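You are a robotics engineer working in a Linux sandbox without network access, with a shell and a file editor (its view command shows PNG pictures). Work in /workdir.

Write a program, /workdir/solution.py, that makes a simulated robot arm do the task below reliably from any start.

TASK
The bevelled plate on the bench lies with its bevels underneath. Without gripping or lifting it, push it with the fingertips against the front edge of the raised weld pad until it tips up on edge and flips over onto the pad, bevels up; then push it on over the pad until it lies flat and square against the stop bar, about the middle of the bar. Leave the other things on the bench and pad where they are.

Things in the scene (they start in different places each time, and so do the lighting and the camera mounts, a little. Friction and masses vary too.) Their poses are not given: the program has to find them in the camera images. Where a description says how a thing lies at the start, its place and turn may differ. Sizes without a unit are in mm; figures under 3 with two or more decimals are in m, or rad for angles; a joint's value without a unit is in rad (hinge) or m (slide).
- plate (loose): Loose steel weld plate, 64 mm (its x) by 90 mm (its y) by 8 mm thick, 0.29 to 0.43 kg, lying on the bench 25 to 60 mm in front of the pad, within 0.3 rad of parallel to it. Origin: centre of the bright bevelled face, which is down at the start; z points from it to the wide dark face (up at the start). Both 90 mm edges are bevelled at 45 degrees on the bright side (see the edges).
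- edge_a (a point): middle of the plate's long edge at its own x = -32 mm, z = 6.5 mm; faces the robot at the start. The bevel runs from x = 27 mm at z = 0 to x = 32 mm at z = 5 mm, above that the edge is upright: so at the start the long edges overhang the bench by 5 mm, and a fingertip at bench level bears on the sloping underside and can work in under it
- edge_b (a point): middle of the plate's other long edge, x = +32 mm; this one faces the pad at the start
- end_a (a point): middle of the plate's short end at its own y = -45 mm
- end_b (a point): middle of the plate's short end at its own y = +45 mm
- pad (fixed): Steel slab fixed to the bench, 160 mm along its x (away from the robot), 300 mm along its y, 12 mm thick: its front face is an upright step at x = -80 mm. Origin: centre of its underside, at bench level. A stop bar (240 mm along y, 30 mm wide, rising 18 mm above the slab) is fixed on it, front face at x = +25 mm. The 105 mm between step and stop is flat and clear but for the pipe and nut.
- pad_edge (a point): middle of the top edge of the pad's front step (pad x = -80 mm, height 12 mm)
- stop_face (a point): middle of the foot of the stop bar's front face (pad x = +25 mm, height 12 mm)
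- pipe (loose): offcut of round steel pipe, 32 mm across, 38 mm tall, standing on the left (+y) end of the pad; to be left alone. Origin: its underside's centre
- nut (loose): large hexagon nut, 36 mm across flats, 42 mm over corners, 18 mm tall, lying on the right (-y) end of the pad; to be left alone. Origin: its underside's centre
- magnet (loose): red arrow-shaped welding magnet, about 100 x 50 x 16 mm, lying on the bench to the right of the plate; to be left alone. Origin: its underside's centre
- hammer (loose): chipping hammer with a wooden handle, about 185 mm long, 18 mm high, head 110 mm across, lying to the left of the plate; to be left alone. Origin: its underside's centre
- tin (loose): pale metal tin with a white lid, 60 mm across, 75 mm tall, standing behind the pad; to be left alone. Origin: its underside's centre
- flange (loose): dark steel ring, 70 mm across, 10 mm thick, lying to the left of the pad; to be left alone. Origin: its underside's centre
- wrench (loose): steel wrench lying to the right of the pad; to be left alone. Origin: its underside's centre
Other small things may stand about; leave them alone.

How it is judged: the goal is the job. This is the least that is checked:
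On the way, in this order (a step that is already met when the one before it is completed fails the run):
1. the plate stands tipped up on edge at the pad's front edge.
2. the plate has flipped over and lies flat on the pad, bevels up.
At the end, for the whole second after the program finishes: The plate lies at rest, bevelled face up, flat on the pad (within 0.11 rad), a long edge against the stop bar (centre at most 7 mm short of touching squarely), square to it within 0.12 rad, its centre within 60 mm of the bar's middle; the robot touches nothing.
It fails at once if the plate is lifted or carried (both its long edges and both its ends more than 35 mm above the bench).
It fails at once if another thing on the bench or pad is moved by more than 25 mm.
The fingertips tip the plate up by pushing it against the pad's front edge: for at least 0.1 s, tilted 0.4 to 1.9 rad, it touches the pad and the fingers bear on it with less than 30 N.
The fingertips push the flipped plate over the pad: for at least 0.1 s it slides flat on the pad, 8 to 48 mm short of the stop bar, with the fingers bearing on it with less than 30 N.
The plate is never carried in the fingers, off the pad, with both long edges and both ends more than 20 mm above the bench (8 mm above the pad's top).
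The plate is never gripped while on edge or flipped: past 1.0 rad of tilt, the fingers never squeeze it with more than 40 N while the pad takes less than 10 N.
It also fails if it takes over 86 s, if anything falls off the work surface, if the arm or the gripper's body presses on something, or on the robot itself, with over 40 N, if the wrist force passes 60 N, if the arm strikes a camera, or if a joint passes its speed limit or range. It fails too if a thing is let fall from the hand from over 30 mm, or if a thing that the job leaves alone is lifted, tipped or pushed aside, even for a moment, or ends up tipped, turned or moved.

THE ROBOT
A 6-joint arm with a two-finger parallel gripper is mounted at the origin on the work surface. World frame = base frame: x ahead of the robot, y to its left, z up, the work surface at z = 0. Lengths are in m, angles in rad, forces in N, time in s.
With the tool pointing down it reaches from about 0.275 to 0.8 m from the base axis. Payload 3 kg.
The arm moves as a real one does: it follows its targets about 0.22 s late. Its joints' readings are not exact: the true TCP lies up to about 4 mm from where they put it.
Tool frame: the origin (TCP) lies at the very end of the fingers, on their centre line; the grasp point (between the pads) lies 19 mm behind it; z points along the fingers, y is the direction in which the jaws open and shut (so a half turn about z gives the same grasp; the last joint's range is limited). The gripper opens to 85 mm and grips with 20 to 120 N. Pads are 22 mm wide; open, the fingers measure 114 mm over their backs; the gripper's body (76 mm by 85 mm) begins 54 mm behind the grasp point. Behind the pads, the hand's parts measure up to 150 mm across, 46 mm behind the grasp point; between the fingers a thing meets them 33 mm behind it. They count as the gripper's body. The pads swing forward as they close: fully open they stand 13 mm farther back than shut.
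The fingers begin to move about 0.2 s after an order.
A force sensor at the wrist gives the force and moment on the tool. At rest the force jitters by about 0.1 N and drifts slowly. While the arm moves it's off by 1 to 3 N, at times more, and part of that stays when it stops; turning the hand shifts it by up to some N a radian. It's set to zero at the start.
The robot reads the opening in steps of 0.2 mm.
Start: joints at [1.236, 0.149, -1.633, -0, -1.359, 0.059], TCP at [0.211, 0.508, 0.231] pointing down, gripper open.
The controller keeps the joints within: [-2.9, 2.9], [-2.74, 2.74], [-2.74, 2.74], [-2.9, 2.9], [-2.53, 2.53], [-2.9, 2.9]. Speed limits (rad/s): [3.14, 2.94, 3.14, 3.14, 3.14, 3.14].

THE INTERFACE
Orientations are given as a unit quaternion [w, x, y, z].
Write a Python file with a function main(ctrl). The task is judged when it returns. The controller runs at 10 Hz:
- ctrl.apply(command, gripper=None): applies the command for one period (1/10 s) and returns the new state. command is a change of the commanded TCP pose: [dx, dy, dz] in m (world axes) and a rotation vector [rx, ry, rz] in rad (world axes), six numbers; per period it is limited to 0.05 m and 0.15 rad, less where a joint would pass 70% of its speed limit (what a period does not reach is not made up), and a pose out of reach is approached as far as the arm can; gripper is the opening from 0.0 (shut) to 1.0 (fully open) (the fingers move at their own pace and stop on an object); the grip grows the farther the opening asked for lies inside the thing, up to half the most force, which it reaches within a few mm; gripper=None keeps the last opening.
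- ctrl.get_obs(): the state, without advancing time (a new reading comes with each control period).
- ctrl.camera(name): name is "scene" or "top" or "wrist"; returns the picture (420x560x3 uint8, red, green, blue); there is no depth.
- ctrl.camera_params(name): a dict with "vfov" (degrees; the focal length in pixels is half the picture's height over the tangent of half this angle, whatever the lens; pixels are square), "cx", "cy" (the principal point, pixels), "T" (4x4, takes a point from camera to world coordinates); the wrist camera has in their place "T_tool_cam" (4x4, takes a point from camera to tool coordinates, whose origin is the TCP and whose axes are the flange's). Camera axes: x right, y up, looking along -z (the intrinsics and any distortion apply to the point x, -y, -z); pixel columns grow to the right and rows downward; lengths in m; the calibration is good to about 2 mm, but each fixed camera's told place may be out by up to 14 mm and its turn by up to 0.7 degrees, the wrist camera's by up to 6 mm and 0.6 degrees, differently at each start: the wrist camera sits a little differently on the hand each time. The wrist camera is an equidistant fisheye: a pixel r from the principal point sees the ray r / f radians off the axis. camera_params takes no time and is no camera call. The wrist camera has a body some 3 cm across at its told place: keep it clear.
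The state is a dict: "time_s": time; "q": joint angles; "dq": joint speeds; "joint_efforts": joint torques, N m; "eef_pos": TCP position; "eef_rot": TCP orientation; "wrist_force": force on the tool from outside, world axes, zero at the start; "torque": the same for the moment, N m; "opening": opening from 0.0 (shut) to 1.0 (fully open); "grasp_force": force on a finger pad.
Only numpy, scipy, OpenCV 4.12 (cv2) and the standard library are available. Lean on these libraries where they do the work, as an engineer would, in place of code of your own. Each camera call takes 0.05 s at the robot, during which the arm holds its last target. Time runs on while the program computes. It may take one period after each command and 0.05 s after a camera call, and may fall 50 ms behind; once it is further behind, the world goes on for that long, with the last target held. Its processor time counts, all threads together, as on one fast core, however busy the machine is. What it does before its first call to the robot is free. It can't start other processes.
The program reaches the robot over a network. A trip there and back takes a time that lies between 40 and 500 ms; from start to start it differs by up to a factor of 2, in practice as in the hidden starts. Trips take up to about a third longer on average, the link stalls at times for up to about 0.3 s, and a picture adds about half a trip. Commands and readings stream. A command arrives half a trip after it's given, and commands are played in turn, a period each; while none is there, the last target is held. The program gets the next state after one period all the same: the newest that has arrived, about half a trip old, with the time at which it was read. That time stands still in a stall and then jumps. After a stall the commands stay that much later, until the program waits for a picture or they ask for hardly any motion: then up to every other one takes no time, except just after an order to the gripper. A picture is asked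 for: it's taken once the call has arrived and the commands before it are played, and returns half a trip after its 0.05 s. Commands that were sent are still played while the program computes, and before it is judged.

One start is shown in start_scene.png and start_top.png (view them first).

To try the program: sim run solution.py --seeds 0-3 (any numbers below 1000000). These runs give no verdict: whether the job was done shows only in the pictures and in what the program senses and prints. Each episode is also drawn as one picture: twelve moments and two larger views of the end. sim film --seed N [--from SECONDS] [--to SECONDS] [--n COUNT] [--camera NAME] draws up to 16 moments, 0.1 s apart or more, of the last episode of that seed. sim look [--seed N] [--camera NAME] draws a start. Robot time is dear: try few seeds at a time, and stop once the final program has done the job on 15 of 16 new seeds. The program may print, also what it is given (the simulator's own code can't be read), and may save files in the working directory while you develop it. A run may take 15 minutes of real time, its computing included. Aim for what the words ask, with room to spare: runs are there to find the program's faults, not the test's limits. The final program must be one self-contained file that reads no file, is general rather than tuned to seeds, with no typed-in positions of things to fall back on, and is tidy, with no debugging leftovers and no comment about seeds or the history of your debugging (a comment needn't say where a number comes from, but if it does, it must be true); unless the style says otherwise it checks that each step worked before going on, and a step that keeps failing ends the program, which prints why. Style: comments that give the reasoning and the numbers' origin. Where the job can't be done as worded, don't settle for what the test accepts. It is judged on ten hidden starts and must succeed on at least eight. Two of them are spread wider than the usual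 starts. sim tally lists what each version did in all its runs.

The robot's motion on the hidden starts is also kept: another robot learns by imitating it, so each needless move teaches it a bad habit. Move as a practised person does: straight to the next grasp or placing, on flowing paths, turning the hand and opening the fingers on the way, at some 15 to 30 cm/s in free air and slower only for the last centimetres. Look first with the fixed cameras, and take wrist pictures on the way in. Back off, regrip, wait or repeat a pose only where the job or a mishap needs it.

View /workdir/start_scene.png

View /workdir/start_top.png

```bash
cd /workdir; ls -la; sim --help; sim run --help; sim look --help; sim film --help; python3 -c "import sys,numpy,scipy,cv2;print(sys.version,numpy.__version__,scipy.__version__)"; pip list 2>/dev/null; nproc
```

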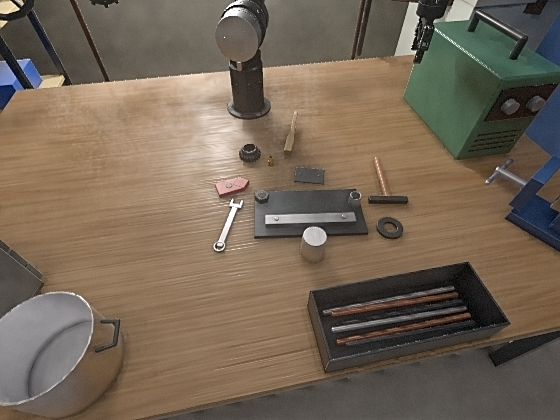

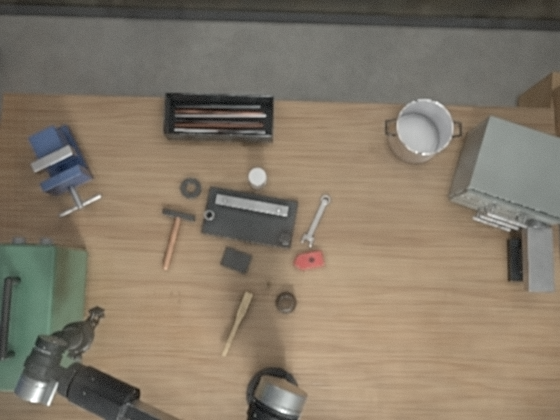

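```text
total 652
drwxr-xr-x  3 agent agent   4096 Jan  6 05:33 .
drwxr-xr-x 23 root  root    4096 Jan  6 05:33 ..
drwxr-xr-x  2 agent agent   4096 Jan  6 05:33 pics
-rw-r--r--  1 agent agent 342145 Jan  1  1970 start_scene.png
-rw-r--r--  1 agent agent 308982 Jan  1  1970 start_top.png
usage: sim [-h] {run,look,film,tally} ...

positional arguments:
  {run,look,film,tally}

options:
  -h, --help            show this help message and exit
usage: sim run [-h] [--seeds SEEDS] [--film] program

positional arguments:
  program

options:
  -h, --help     show this help message and exit
  --seeds SEEDS
  --film
usage: sim look [-h] [--seed SEED] [--camera CAMERA]

options:
  -h, --help       show this help message and exit
  --seed SEED
  --camera CAMERA
usage: sim film [-h] [--seed SEED] [--from START] [--to STOP] [--n N]
                [--camera CAMERA]

options:
  -h, --help       show this help message and exit
  --seed SEED
  --from START
  --to STOP
  --n N
  --camera CAMERA
3.13.15 (main, Aug  5 2026, 12:25:43) [GCC 15.3.0] 2.3.5 1.16.1
4
```

```bash
cd /workdir; ls pics; for s in 1 2 3; do sim look --seed $s; done; sim look --seed 1 --camera wrist; ls pics; sim tally
```

```text
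picture: /workdir/pics/look_1.png
picture: /workdir/pics/look_2.png
picture: /workdir/pics/look_3.png
picture: /workdir/pics/look_4.png
look_1.png
look_2.png
look_3.png
look_4.png
no runs yet
```

View /workdir/pics/look_1.png

View /workdir/pics/look_2.png

View /workdir/pics/look_4.png

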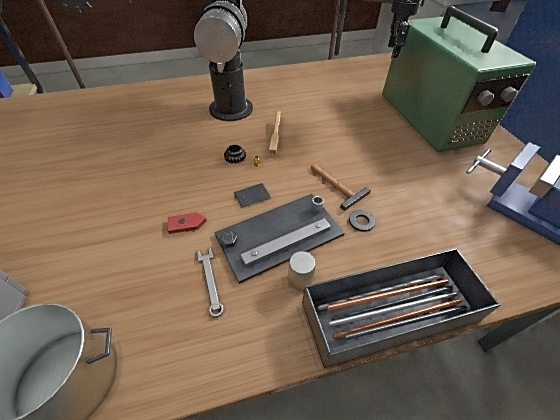

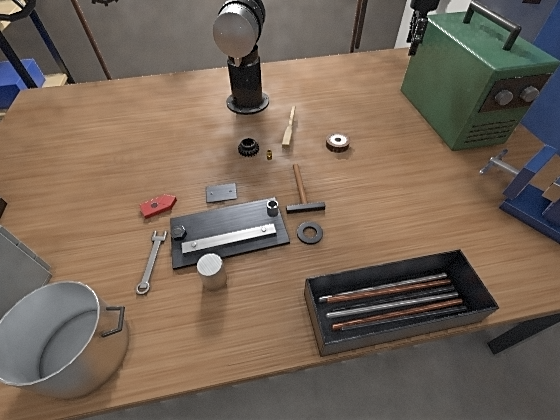

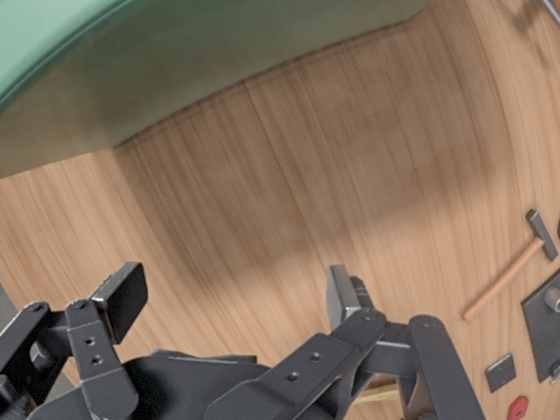

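```bash
cd /workdir; mkdir -p data; cat > probe0.py <<'E'
import numpy as np, cv2, pickle, time, os
def main(ctrl):
    o=ctrl.get_obs()
    d={'obs':o}
    for n in ['top','scene','wrist']:
        d[n]=ctrl.camera(n); d[n+'_p']=ctrl.camera_params(n)
    k=len([f for f in os.listdir('/workdir/data') if f.startswith('s0_')])
    pickle.dump(d,open(f'/workdir/data/s0_{int(time.time()*1000)}.pkl','wb'))
    np.set_printoptions(precision=4,suppress=True)
    print({k:v for k,v in d.items() if k.endswith('_p') or k=='obs'})
    print(ctrl.get_obs()['time_s'])
E
sim run probe0.py --seeds 1-2; ls data pics
```

```text
seed 1: ran (1.87 s)
  peaks (forces smoothed over 0.04 s; joint_speed as a share of its limit): {'wrist_N': 0.02, 'joint_speed': 0.0}
  printed:
    {'obs': {'time_s': 0.0, 'q': array([ 1.2359,  0.1496, -1.6335,  0.0001, -1.3595,  0.0589]), 'dq': array([-0.0003,  0.0004, -0.0013,  0.0005,  0.0023,  0.0018]), 'joint_efforts': array([  0.0308, -34.706 ,  25.3818,  -0.7124,   0.0278,   0.0278]), 'eef_pos': array([0.2109, 0.5077, 0.2307]), 'eef_rot': array([ 0.0003,  0.8318,  0.5551, -0.0004]), 'wrist_force': array([0., 0., 0.]), 'torque': array([0.01  , 0.0066, 0.0038]), 'grasp_force': 0.0, 'opening': 0.9997189695550351}, 'top_p': {'vfov': 42.36785484764501, 'cx': 276.5468461733745, 'cy': 210.06982807382406, 'T': array([[-0.0201,  0.9911, -0.1318,  0.3441],
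           [-0.9998, -0.0211, -0.0064,  0.0225],
           [-0.0091,  0.1317,  0.9913,  1.7997],
           [ 0.    ,  0.    ,  0.    ,  1.    ]])}, 'scene_p': {'vfov': 68.65117298911835, 'cx': 276.55124356237366, 'cy': 209.36074646427224, 'T': array([[ 0.2583, -0.7331,  0.6292,  1.1016],
           [ 0.966 ,  0.1899, -0.1753, -0.1187],
           [ 0.0091,  0.6531,  0.7572,  0.6514],
           [ 0.    ,  0.    ,  0.    ,  1.    ]])}, 'wrist_p': {'vfov': 65.70646984690485, 'cx': 282.66068829621105, 'cy': 205.40823237851205, 'T_tool_cam': array([[ 0.0002,  0.9597,  0.2812,  0.0716],
           [ 1.    , -0.    , -0.0005,  0.0201],
           [-0.0005,  0.2812, -0.9597, -0.1419],
           [ 0.    ,  0.    ,  0.    ,  1.    ]])}}
    0.525
seed 2: ran (1.96 s)
  peaks (forces smoothed over 0.04 s; joint_speed as a share of its limit): {'wrist_N': 0.02, 'joint_speed': 0.0}
  printed:
    {'obs': {'time_s': 0.0, 'q': array([ 1.2359,  0.1496, -1.6335,  0.0001, -1.3595,  0.0589]), 'dq': array([-0.0006, -0.0008,  0.0017,  0.0013,  0.0013, -0.0014]), 'joint_efforts': array([  0.0244, -34.7323,  25.3658,  -0.7175,  -0.0025,  -0.0215]), 'eef_pos': array([0.2109, 0.5077, 0.2308]), 'eef_rot': array([ 0.0003,  0.8318,  0.5551, -0.0005]), 'wrist_force': array([0., 0., 0.]), 'torque': array([-0.0002,  0.0014,  0.0011]), 'grasp_force': 0.0, 'opening': 0.9997189695550351}, 'top_p': {'vfov': 42.36785484764501, 'cx': 276.5468461733745, 'cy': 210.06982807382406, 'T': array([[ 0.0108,  0.9909, -0.1339,  0.3624],
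           [-0.9998,  0.0129,  0.0144,  0.0352],
           [ 0.016 ,  0.1337,  0.9909,  1.8155],
           [ 0.    ,  0.    ,  0.    ,  1.    ]])}, 'scene_p': {'vfov': 68.65117298911835, 'cx': 276.55124356237366, 'cy': 209.36074646427224, 'T': array([[ 0.1917, -0.7573,  0.6243,  1.111 ],
           [ 0.9814,  0.1537, -0.1149, -0.0834],
           [-0.0089,  0.6347,  0.7727,  0.6728],
           [ 0.    ,  0.    ,  0.    ,  1.    ]])}, 'wrist_p': {'vfov': 65.70646984690485, 'cx': 282.66068829621105, 'cy': 205.40823237851205, 'T_tool_cam': array([[ 0.0002,  0.9597,  0.2812,  0.0716],
           [ 1.    , -0.    , -0.0005,  0.0201],
           [-0.0005,  0.2812, -0.9597, -0.1419],
           [ 0.    ,  0.    ,  0.    ,  1.    ]])}}
    0.6
2 run
data:
s0_1799213668677.pkl
s0_1799213669119.pkl

pics:
look_1.png
look_2.png
look_3.png
look_4.png
```

```bash
cd /workdir; for s in 3 4 5 6 7 8 9 10 11 12 13 14; do sim look --seed $s --camera top; done | tail -1; python3 - <<'E'
import cv2,numpy as np
ims=[cv2.resize(cv2.imread(f'pics/look_{i}.png')[140:360,150:400],None,fx=2,fy=2,interpolation=cv2.INTER_CUBIC) for i in range(5,17)]
cv2.imwrite('m.png',np.vstack([np.hstack(ims[i:i+4]) for i in (0,4,8)]))
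E
```

View /workdir/m.png

```text
picture: /workdir/pics/look_16.png
```

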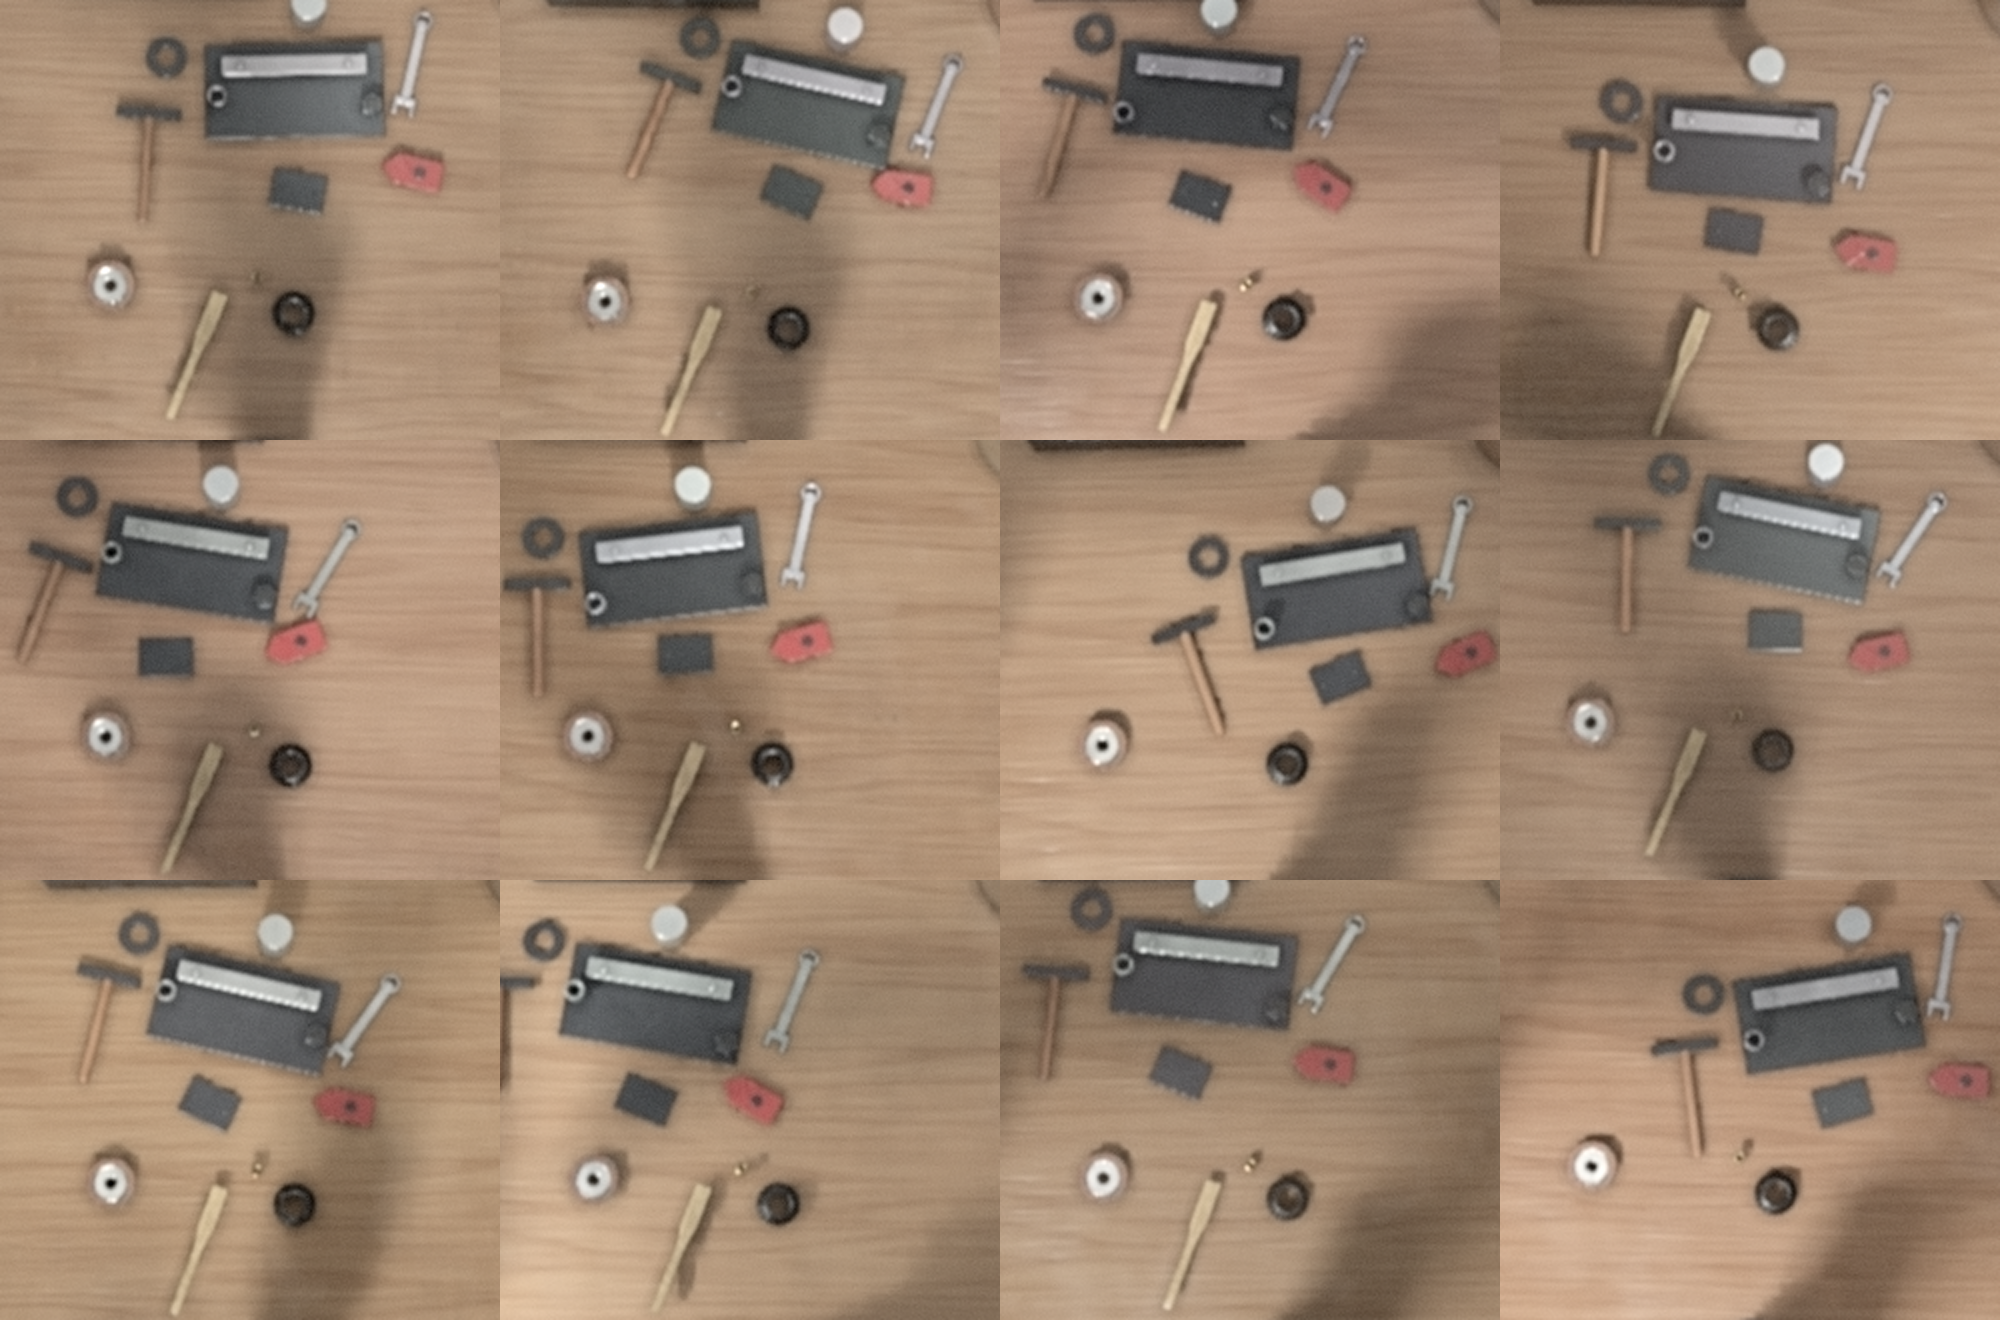

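```bash
cd /workdir; cat > lib0.py <<'E'
import numpy as np, cv2
from scipy.spatial.transform import Rotation as Rot
def rot2(a): return np.array([[np.cos(a),-np.sin(a)],[np.sin(a),np.cos(a)]])
class View:
    def __init__(s,img,p,T,fish):
        s.img=img; s.T=np.array(T); s.fish=fish; s.c=np.array([p['cx'],p['cy']])
        s.f=img.shape[0]/2/np.tan(np.radians(p['vfov'])/2)
    def project(s,P):
        c=(P-s.T[:3,3])@s.T[:3,:3]*[1,-1,-1]
        if not s.fish: return s.c+s.f*c[...,:2]/c[...,2:]
        r=np.linalg.norm(c[...,:2],axis=-1,keepdims=True)+1e-12
        return s.c+s.f*np.arctan2(r,c[...,2:])*c[...,:2]/r
    def plan(s,im,pose,xs,ys,z):
        g=np.stack(np.meshgrid(xs,ys,indexing='ij'),-1)@rot2(pose[2]).T+pose[:2]
        uv=s.project(np.dstack([g,np.full(g.shape[:2],z)])).astype(np.float32)
        return cv2.remap(im,uv[...,0],uv[...,1],cv2.INTER_LINEAR,borderMode=cv2.BORDER_REPLICATE)
def maps(img):
    f=cv2.GaussianBlur(img.astype(np.float32),(0,0),0.7)+4
    warm=np.log(f[...,0]/f[...,2]); 
    return warm,np.log(f.mean(2))
def box(X,Y,x0,x1,y0,y1): return ((X>=x0)&(X<=x1)&(Y>=y0)&(Y<=y1))
def match(v,feats,temps,org,xs,ys,yaws,z,res):
    best=(-1e9,)
    for a in yaws:
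        pose=np.array([*org,a]); sc=0
        for f,t in zip(feats,temps):
            sc=sc+cv2.matchTemplate(v.plan(f,pose,xs,ys,z),t,cv2.TM_CCOEFF_NORMED)/len(feats)
        i,j=np.unravel_index(sc.argmax(),sc.shape)
        if sc[i,j]>best[0]:
            c=np.array([xs[i]+(t.shape[0]-1)/2*res,ys[j]+(t.shape[1]-1)/2*res])
            best=(sc[i,j],np.array([*(org+rot2(a)@c),a]))
    return best
def coarse(v):
    warm,lum=maps(v.img); wood=np.median(warm[warm>0.15])
    warm=np.clip(warm/wood,0.2,0.8)
    res=.004
    X,Y=np.meshgrid(np.arange(-25,26)*res,np.arange(-42,43)*res,indexing='ij')
    slab=box(X,Y,-.08,.08,-.15,.15); bar=box(X,Y,.025,.055,-.12,.12)
    s,pad=match(v,[warm,lum],[(~slab).astype(np.float32),(~slab|bar).astype(np.float32)],np.array([.58,0]),np.arange(-.35,.35,res),np.arange(-.5,.5,res),np.arange(-.7,.71,.035),.012,res)
    res=.002
    X,Y=np.meshgrid(np.arange(-22,23)*res,np.arange(-29,30)*res,indexing='ij')
    t=(~box(X,Y,-.032,.032,-.045,.045)).astype(np.float32)
    s2,pl=match(v,[warm],[t],pad[:2]+rot2(pad[2])@[-.155,0],np.arange(-.1,.1,res),np.arange(-.15,.15,res),pad[2]+np.arange(-.5,.51,.04),.008,res)
    return s,pad,s2,pl
E
cat > t0.py <<'E'
from lib0 import *
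import pickle,glob,time
np.set_printoptions(precision=3,suppress=True)
d=pickle.load(open(sorted(glob.glob('data/s0*'))[0],'rb'))
for i in range(5,17):
    v=View(cv2.imread(f'pics/look_{i}.png')[...,::-1],d['top_p'],d['top_p']['T'],False)
    t=time.process_time(); s,pad,s2,pl=coarse(v)
    print(round(s,2),pad,round(s2,2),pl,rot2(-pad[2])@(pl[:2]-pad[:2]),round(pl[2]-pad[2],2),time.process_time()-t)
E
python3 t0.py
(cat lib0.py; cat <<'E'
import pickle,time
def Rtool(yaw,lean): return Rot.from_euler('z',yaw)*Rot.from_euler('y',-lean)*Rot.from_euler('x',np.pi)
def main(ctrl):
    np.set_printoptions(precision=4,suppress=True,linewidth=200)
    o=ctrl.get_obs(); P=o['eef_pos'].copy(); R=Rot.from_quat(o['eef_rot'],scalar_first=True)
    D={'log':[],'pics':[]}
    p=ctrl.camera_params('top'); v=View(ctrl.camera('top'),p,p['T'],False); D['top']=(v.img,p)
    s,pad,s2,pl=coarse(v); print(s,pad,s2,pl); D['pad']=pad; D['pl']=pl
    def step(p,r,g=None):
        nonlocal P,R
        o=ctrl.apply([*(p-P),*(r*R.inv()).as_rotvec()],g); P,R=p,r
        D['log'].append((P,o)); return o
    def move(p,r,T,g=None):
        p0,r0=P,R; w=(r*r0.inv()).as_rotvec(); n=int(T*10)
        for i in range(1,n+1):
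            u=i/n; u=u*u*(3-2*u)
            step(p0+(p-p0)*u,Rot.from_rotvec(w*u)*r0,g)
    def pic():
        t0=ctrl.get_obs()['time_s']; im=ctrl.camera('wrist'); o=ctrl.get_obs(); print('pic',t0,o['time_s'],o['eef_pos'],P)
        D['pics'].append((im,ctrl.camera_params('wrist'),o))
    xy=pl[:2]+rot2(pad[2])@[-.06,0]
    move(np.array([*xy,.10]),Rtool(pad[2],0.15),2.8,0.35); pic()
    for i in range(5): step(P,R)
    pic()
    move(np.array([*xy,.05]),Rtool(pad[2],0.15),.8)
    for i in range(5): step(P,R)
    pic()
    move(np.array([*xy,.008]),Rtool(pad[2],0.15),.8)
    for i in range(5): o=step(P,R)
    f0=o['wrist_force']; n=len(D['log'])
    for i in range(60):
        o=step(P-[0,0,.0003],R)
        if o['wrist_force'][2]-f0[2]>10: break
    for i in range(8): step(P,R)
    move(P+[0,0,.02],R,.6)
    for p,o in D['log'][n-8:]: print(round(o['time_s'],3),p*1e3,o['eef_pos']*1e3,o['wrist_force'],o['opening'])
    pickle.dump(D,open(f'/workdir/data/s1_{int(time.time()*1000)}.pkl','wb'))
E
) > probe1.py; sim run probe1.py --seeds 3
```

```text
0.77 [ 0.696 -0.06   0.035] 0.93 [ 0.521 -0.066 -0.185] [-0.175  0.   ] -0.22 0.3859323250000002
0.83 [ 0.671 -0.081 -0.21 ] 0.9 [ 0.521 -0.056 -0.39 ] [-0.152 -0.007] -0.18 0.37518526399999996
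0.89 [ 0.684  0.089 -0.07 ] 0.89 [ 0.51   0.098 -0.33 ] [-0.174 -0.003] -0.26 0.37604598199999995
0.81 [ 0.596  0.027 -0.07 ] 0.85 [ 0.454  0.04  -0.17 ] [-0.143  0.003] -0.1 0.37129284400000007
0.87 [ 0.638  0.113 -0.14 ] 0.9 [0.475 0.153 0.   ] [-0.167  0.016] 0.14 0.30963712500000007
0.81 [0.626 0.148 0.14 ] 0.91 [0.48  0.123 0.04 ] [-0.147 -0.005] -0.1 0.3093027209999999
0.87 [ 0.597 -0.131  0.175] 0.87 [ 0.445 -0.136  0.435] [-0.15   0.022] 0.26 0.32636741800000024
0.76 [ 0.68  -0.042 -0.21 ] 0.92 [ 0.52  -0.027  0.01 ] [-0.159 -0.019] 0.22 0.3416138110000002
0.81 [ 0.625  0.027 -0.21 ] 0.9 [ 0.465  0.081 -0.43 ] [-0.167  0.019] -0.22 0.37073491100000044
0.86 [ 0.635  0.174 -0.14 ] 0.87 [ 0.472  0.188 -0.36 ] [-0.163 -0.008] -0.22 0.3864025309999999
0.84 [ 0.684  0.094 -0.105] 0.9 [ 0.517  0.13  -0.365] [-0.171  0.019] -0.26 0.3884809029999996
0.87 [ 0.623 -0.118  0.175] 0.89 [ 0.471 -0.139  0.315] [-0.154  0.006] 0.14 0.32788640199999985
seed 3: ran (13.23 s, 0.17 s of it while the program computed)
  peaks (forces smoothed over 0.04 s; joint_speed as a share of its limit): {'wrist_N': 35.27, 'joint_speed': 0.26}
  printed:
    0.78125143 [ 0.6636 -0.0451  0.035 ] 0.92764807 [ 0.492  -0.0542 -0.145 ]
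    pic 3.125 3.3667 [ 0.4286 -0.0509  0.1023] [ 0.4321 -0.0562  0.1   ]
    pic 3.8583 4.125 [ 0.4321 -0.056   0.1006] [ 0.4321 -0.0562  0.1   ]
    pic 5.4083 5.65 [ 0.4323 -0.056   0.0508] [ 0.4321 -0.0562  0.05  ]
    6.258 [432.0621 -56.2498  14.5625] [432.3813 -56.0378  38.3967] [-0.2162  0.8528  0.2222] 0.35044496487119436
    6.358 [432.0621 -56.2498   9.8047] [432.2389 -56.0088  31.3111] [ 0.1002  0.6429 -0.5302] 0.35044496487119436
    6.467 [432.0621 -56.2498   8.    ] [432.0878 -55.9925  23.4666] [ 0.1637 -0.6098 -0.3584] 0.35044496487119436
    6.567 [432.0621 -56.2498   8.    ] [431.9655 -56.0001  17.0551] [-0.0829  0.1363 -0.0425] 0.35044496487119436
    6.667 [432.0621 -56.2498   8.    ] [431.8641 -55.9796  12.4357] [ 0.2165  0.2725 -0.3792] 0.35044496487119436
    6.758 [432.0621 -56.2498   8.    ] [431.8949 -55.9957  10.1689] [ 0.2759  0.1732 -0.1844] 0.35044496487119436
    6.858 [432.0621 -56.2498   8.    ] [432.0649 -56.0018   9.2365] [-0.2102 -0.0542 -0.3826] 0.35044496487119436
    6.958 [432.0621 -56.2498   8.    ] [432.2647 -56.0255   8.9931] [-0.1627 -0.0997 -0.1769] 0.35044496487119436
    7.058 [432.0621 -56.2498   7.7   ] [432.2928 -56.0124   8.8451] [-0.0704 -0.3123 -0.0736] 0.35044496487119436
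    7.158 [432.0621 -56.2498   7.4   ] [432.2575 -56.0233   8.7369] [-0.1646 -0.4082 -0.1403] 0.35044496487119436
    7.267 [432.0621 -56.2498   7.1   ] [432.2524 -56.015    8.6158] [-0.0719 -0.3187 -0.1549] 0.35044496487119436
    7.317 [432.0621 -56.2498   6.8   ] [432.2716 -56.0251   8.5193] [-0.2511 -0.3254 -0.2053] 0.35044496487119436
    7.467 [432.0621 -56.2498   6.5   ] [432.1757 -56.0081   8.0524] [-0.1304 -0.2042 -0.179 ] 0.35044496487119436
    7.567 [432.0621 -56.2498   6.2   ] [432.187  -56.0116   7.7708] [-0.039  -0.3719 -0.3676] 0.35044496487119436
    7.658 [432.0621 -56.2498   5.9   ] [432.1954 -56.0201   7.504 ] [-0.1261 -0.449  -0.1777] 0.35044496487119436
    7.758 [432.0621 -56.2498   5.6   ] [432.1752 -56.0163   7.1961] [-0.1298 -0.3424 -0.0965] 0.35044496487119436
    7.867 [432.0621 -56.2498   5.3   ] [432.1694 -56.0025   6.8644] [-0.0348 -0.4947 -0.0595] 0.35044496487119436
    7.958 [432.0621 -56.2498   5.    ] [432.181  -56.0061   6.6063] [-0.0323 -0.3609 -0.1185] 0.35044496487119436
    8.05 [432.0621 -56.2498   4.7   ] [432.1731 -56.0165   6.3252] [ 0.0585 -0.3693 -0.0501] 0.35044496487119436
    8.15 [432.0621 -56.2498   4.4   ] [432.1831 -56.009    6.0337] [-0.0394 -0.3604 -0.1157] 0.35044496487119436
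    8.267 [432.0621 -56.2498   4.1   ] [432.1851 -56.0119   5.6795] [-0.0831 -0.2896 -0.0955] 0.35044496487119436
    8.358 [432.0621 -56.2498   3.8   ] [432.1822 -56.0085   5.4008] [ 0.0236 -0.3628 -0.1419] 0.35044496487119436
    8.467 [432.0621 -56.2498   3.5   ] [432.1878 -56.0069   5.0831] [-0.0046 -0.3918 -0.0976] 0.35044496487119436
    8.567 [432.0621 -56.2498   3.2   ] [432.187  -56.0166   4.7807] [ 0.0451 -0.2735 -0.3453] 0.35044496487119436
    8.642 [432.0621 -56.2498   2.9   ] [432.1656 -56.0126   4.5356] [-0.1755 -0.1498 -0.2505] 0.35044496487119436
    8.767 [432.0621 -56.2498   2.6   ] [432.1839 -56.0134   4.1832] [-0.1279 -0.0464 -0.2741] 0.35044496487119436
    8.858 [432.0621 -56.2498   2.3   ] [432.1633 -56.0153   3.895 ] [-0.0063 -0.2182 -0.337 ] 0.35044496487119436
    8.967 [432.0621 -56.2498   2.    ] [432.1627 -56.011    3.5727] [ 0.1767 -0.2165 -0.3565] 0.35044496487119436
    9.058 [432.0621 -56.2498   1.7   ] [432.1818 -56.0124   3.2967] [-0.0064  0.0096 -0.2972] 0.35044496487119436
    9.158 [432.0621 -56.2498   1.4   ] [432.1781 -55.9929   2.9988] [ 0.0633 -0.1558 -0.1662] 0.35044496487119436
    9.25 [432.0621 -56.2498   1.1   ] [432.1596 -56.006    2.7142] [-0.2336 -0.1419 -0.0628] 0.35044496487119436
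    9.358 [432.0621 -56.2498   0.8   ] [432.1931 -55.9986   2.4096] [-0.2321 -0.1978 -0.0933] 0.35044496487119436
    9.458 [432.0621 -56.2498   0.5   ] [432.1759 -56.0224   2.1048] [-0.2617 -0.2668 -0.132 ] 0.35044496487119436
    9.567 [432.0621 -56.2498   0.2   ] [432.1753 -56.0127   1.7803] [-0.0117 -0.3911  0.131 ] 0.35044496487119436
    9.658 [432.0621 -56.2498  -0.1   ] [432.1781 -56.0147   1.5005] [-0.0827 -0.2012 -0.0936] 0.35044496487119436
    9.75 [432.0621 -56.2498  -0.4   ] [432.1603 -56.027    1.2189] [ 0.1476 -0.2202  0.0758] 0.35044496487119436
    9.867 [432.0621 -56.2498  -0.7   ] [432.1606 -56.017    0.8659] [-0.125  -0.1259 -0.0711] 0.35044496487119436
    9.95 [432.0621 -56.2498  -1.    ] [432.1705 -56.0147   0.6162] [-0.0143 -0.3227  0.0339] 0.35044496487119436
    10.067 [432.0621 -56.2498  -1.3   ] [432.1877 -56.0097   0.2798] [0.0195 0.0311 0.1099] 0.35044496487119436
    10.167 [432.0621 -56.2498  -1.6   ] [432.2112 -56.0058   0.0675] [-1.1003  0.0607  5.0678] 0.35044496487119436
    10.25 [432.0621 -56.2498  -1.9   ] [432.246  -56.0095  -0.0428] [-2.4465  0.1387  9.3664] 0.35044496487119436
    10.367 [432.0621 -56.2498  -2.2   ] [432.2644 -56.0197  -0.1582] [-4.3597  0.5872 15.6288] 0.35044496487119436
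    10.45 [432.0621 -56.2498  -2.2   ] [432.2908 -56.0334  -0.2385] [-5.5891  0.7392 20.5126] 0.35044496487119436
    10.55 [432.0621 -56.2498  -2.2   ] [432.3138 -56.053   -0.3221] [-7.2438  1.1399 26.5691] 0.35044496487119436
    10.658 [432.0621 -56.2498  -2.2   ] [432.3004 -56.0488  -0.4189] [-8.5334  1.3257 31.2911] 0.35044496487119436
    10.75 [432.0621 -56.2498  -2.2   ] [432.327  -56.0488  -0.4145] [-8.9612  1.4277 32.5507] 0.35044496487119436
    10.858 [432.0621 -56.2498  -2.2   ] [432.3074 -56.0347  -0.4389] [-9.1916  1.5024 33.3222] 0.35044496487119436
    10.95 [432.0621 -56.2498  -2.2   ] [432.325  -56.0529  -0.4325] [-9.4183  1.614  33.5617] 0.35044496487119436
    11.058 [432.0621 -56.2498  -2.2   ] [432.3186 -56.0447  -0.4371] [-9.5098  1.5668 33.8221] 0.35044496487119436
    11.083 [432.0621 -56.2498  -2.2   ] [432.2995 -56.0358  -0.4509] [-9.2922  1.5923 33.6982] 0.35044496487119436
    11.258 [432.0621 -56.2498  -0.7185] [432.3284 -56.0485  -0.4301] [-9.3798  1.4937 33.8399] 0.35044496487119436
    11.358 [432.0621 -56.2498   2.9852] [432.3114 -56.0361  -0.4376] [-9.448   1.5239 33.7664] 0.35044496487119436
    11.467 [432.0621 -56.2498   7.8   ] [432.3115 -56.0453  -0.4465] [-9.4686  1.6311 33.8122] 0.35044496487119436
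    11.558 [432.0621 -56.2498  12.6148] [432.3199 -56.0361  -0.4385] [-9.4125  1.5115 33.6852] 0.35044496487119436
    11.658 [432.0621 -56.2498  16.3185] [432.304  -56.0303  -0.3567] [-6.7533  1.032  25.441 ] 0.35044496487119436
    11.767 [432.0621 -56.2498  17.8   ] [431.4212 -55.9277   1.3112] [-0.1571 -0.4732 -0.7149] 0.35044496487119436
seed 3 drawn, picture: /workdir/pics/film_3_3.png
1 run
```

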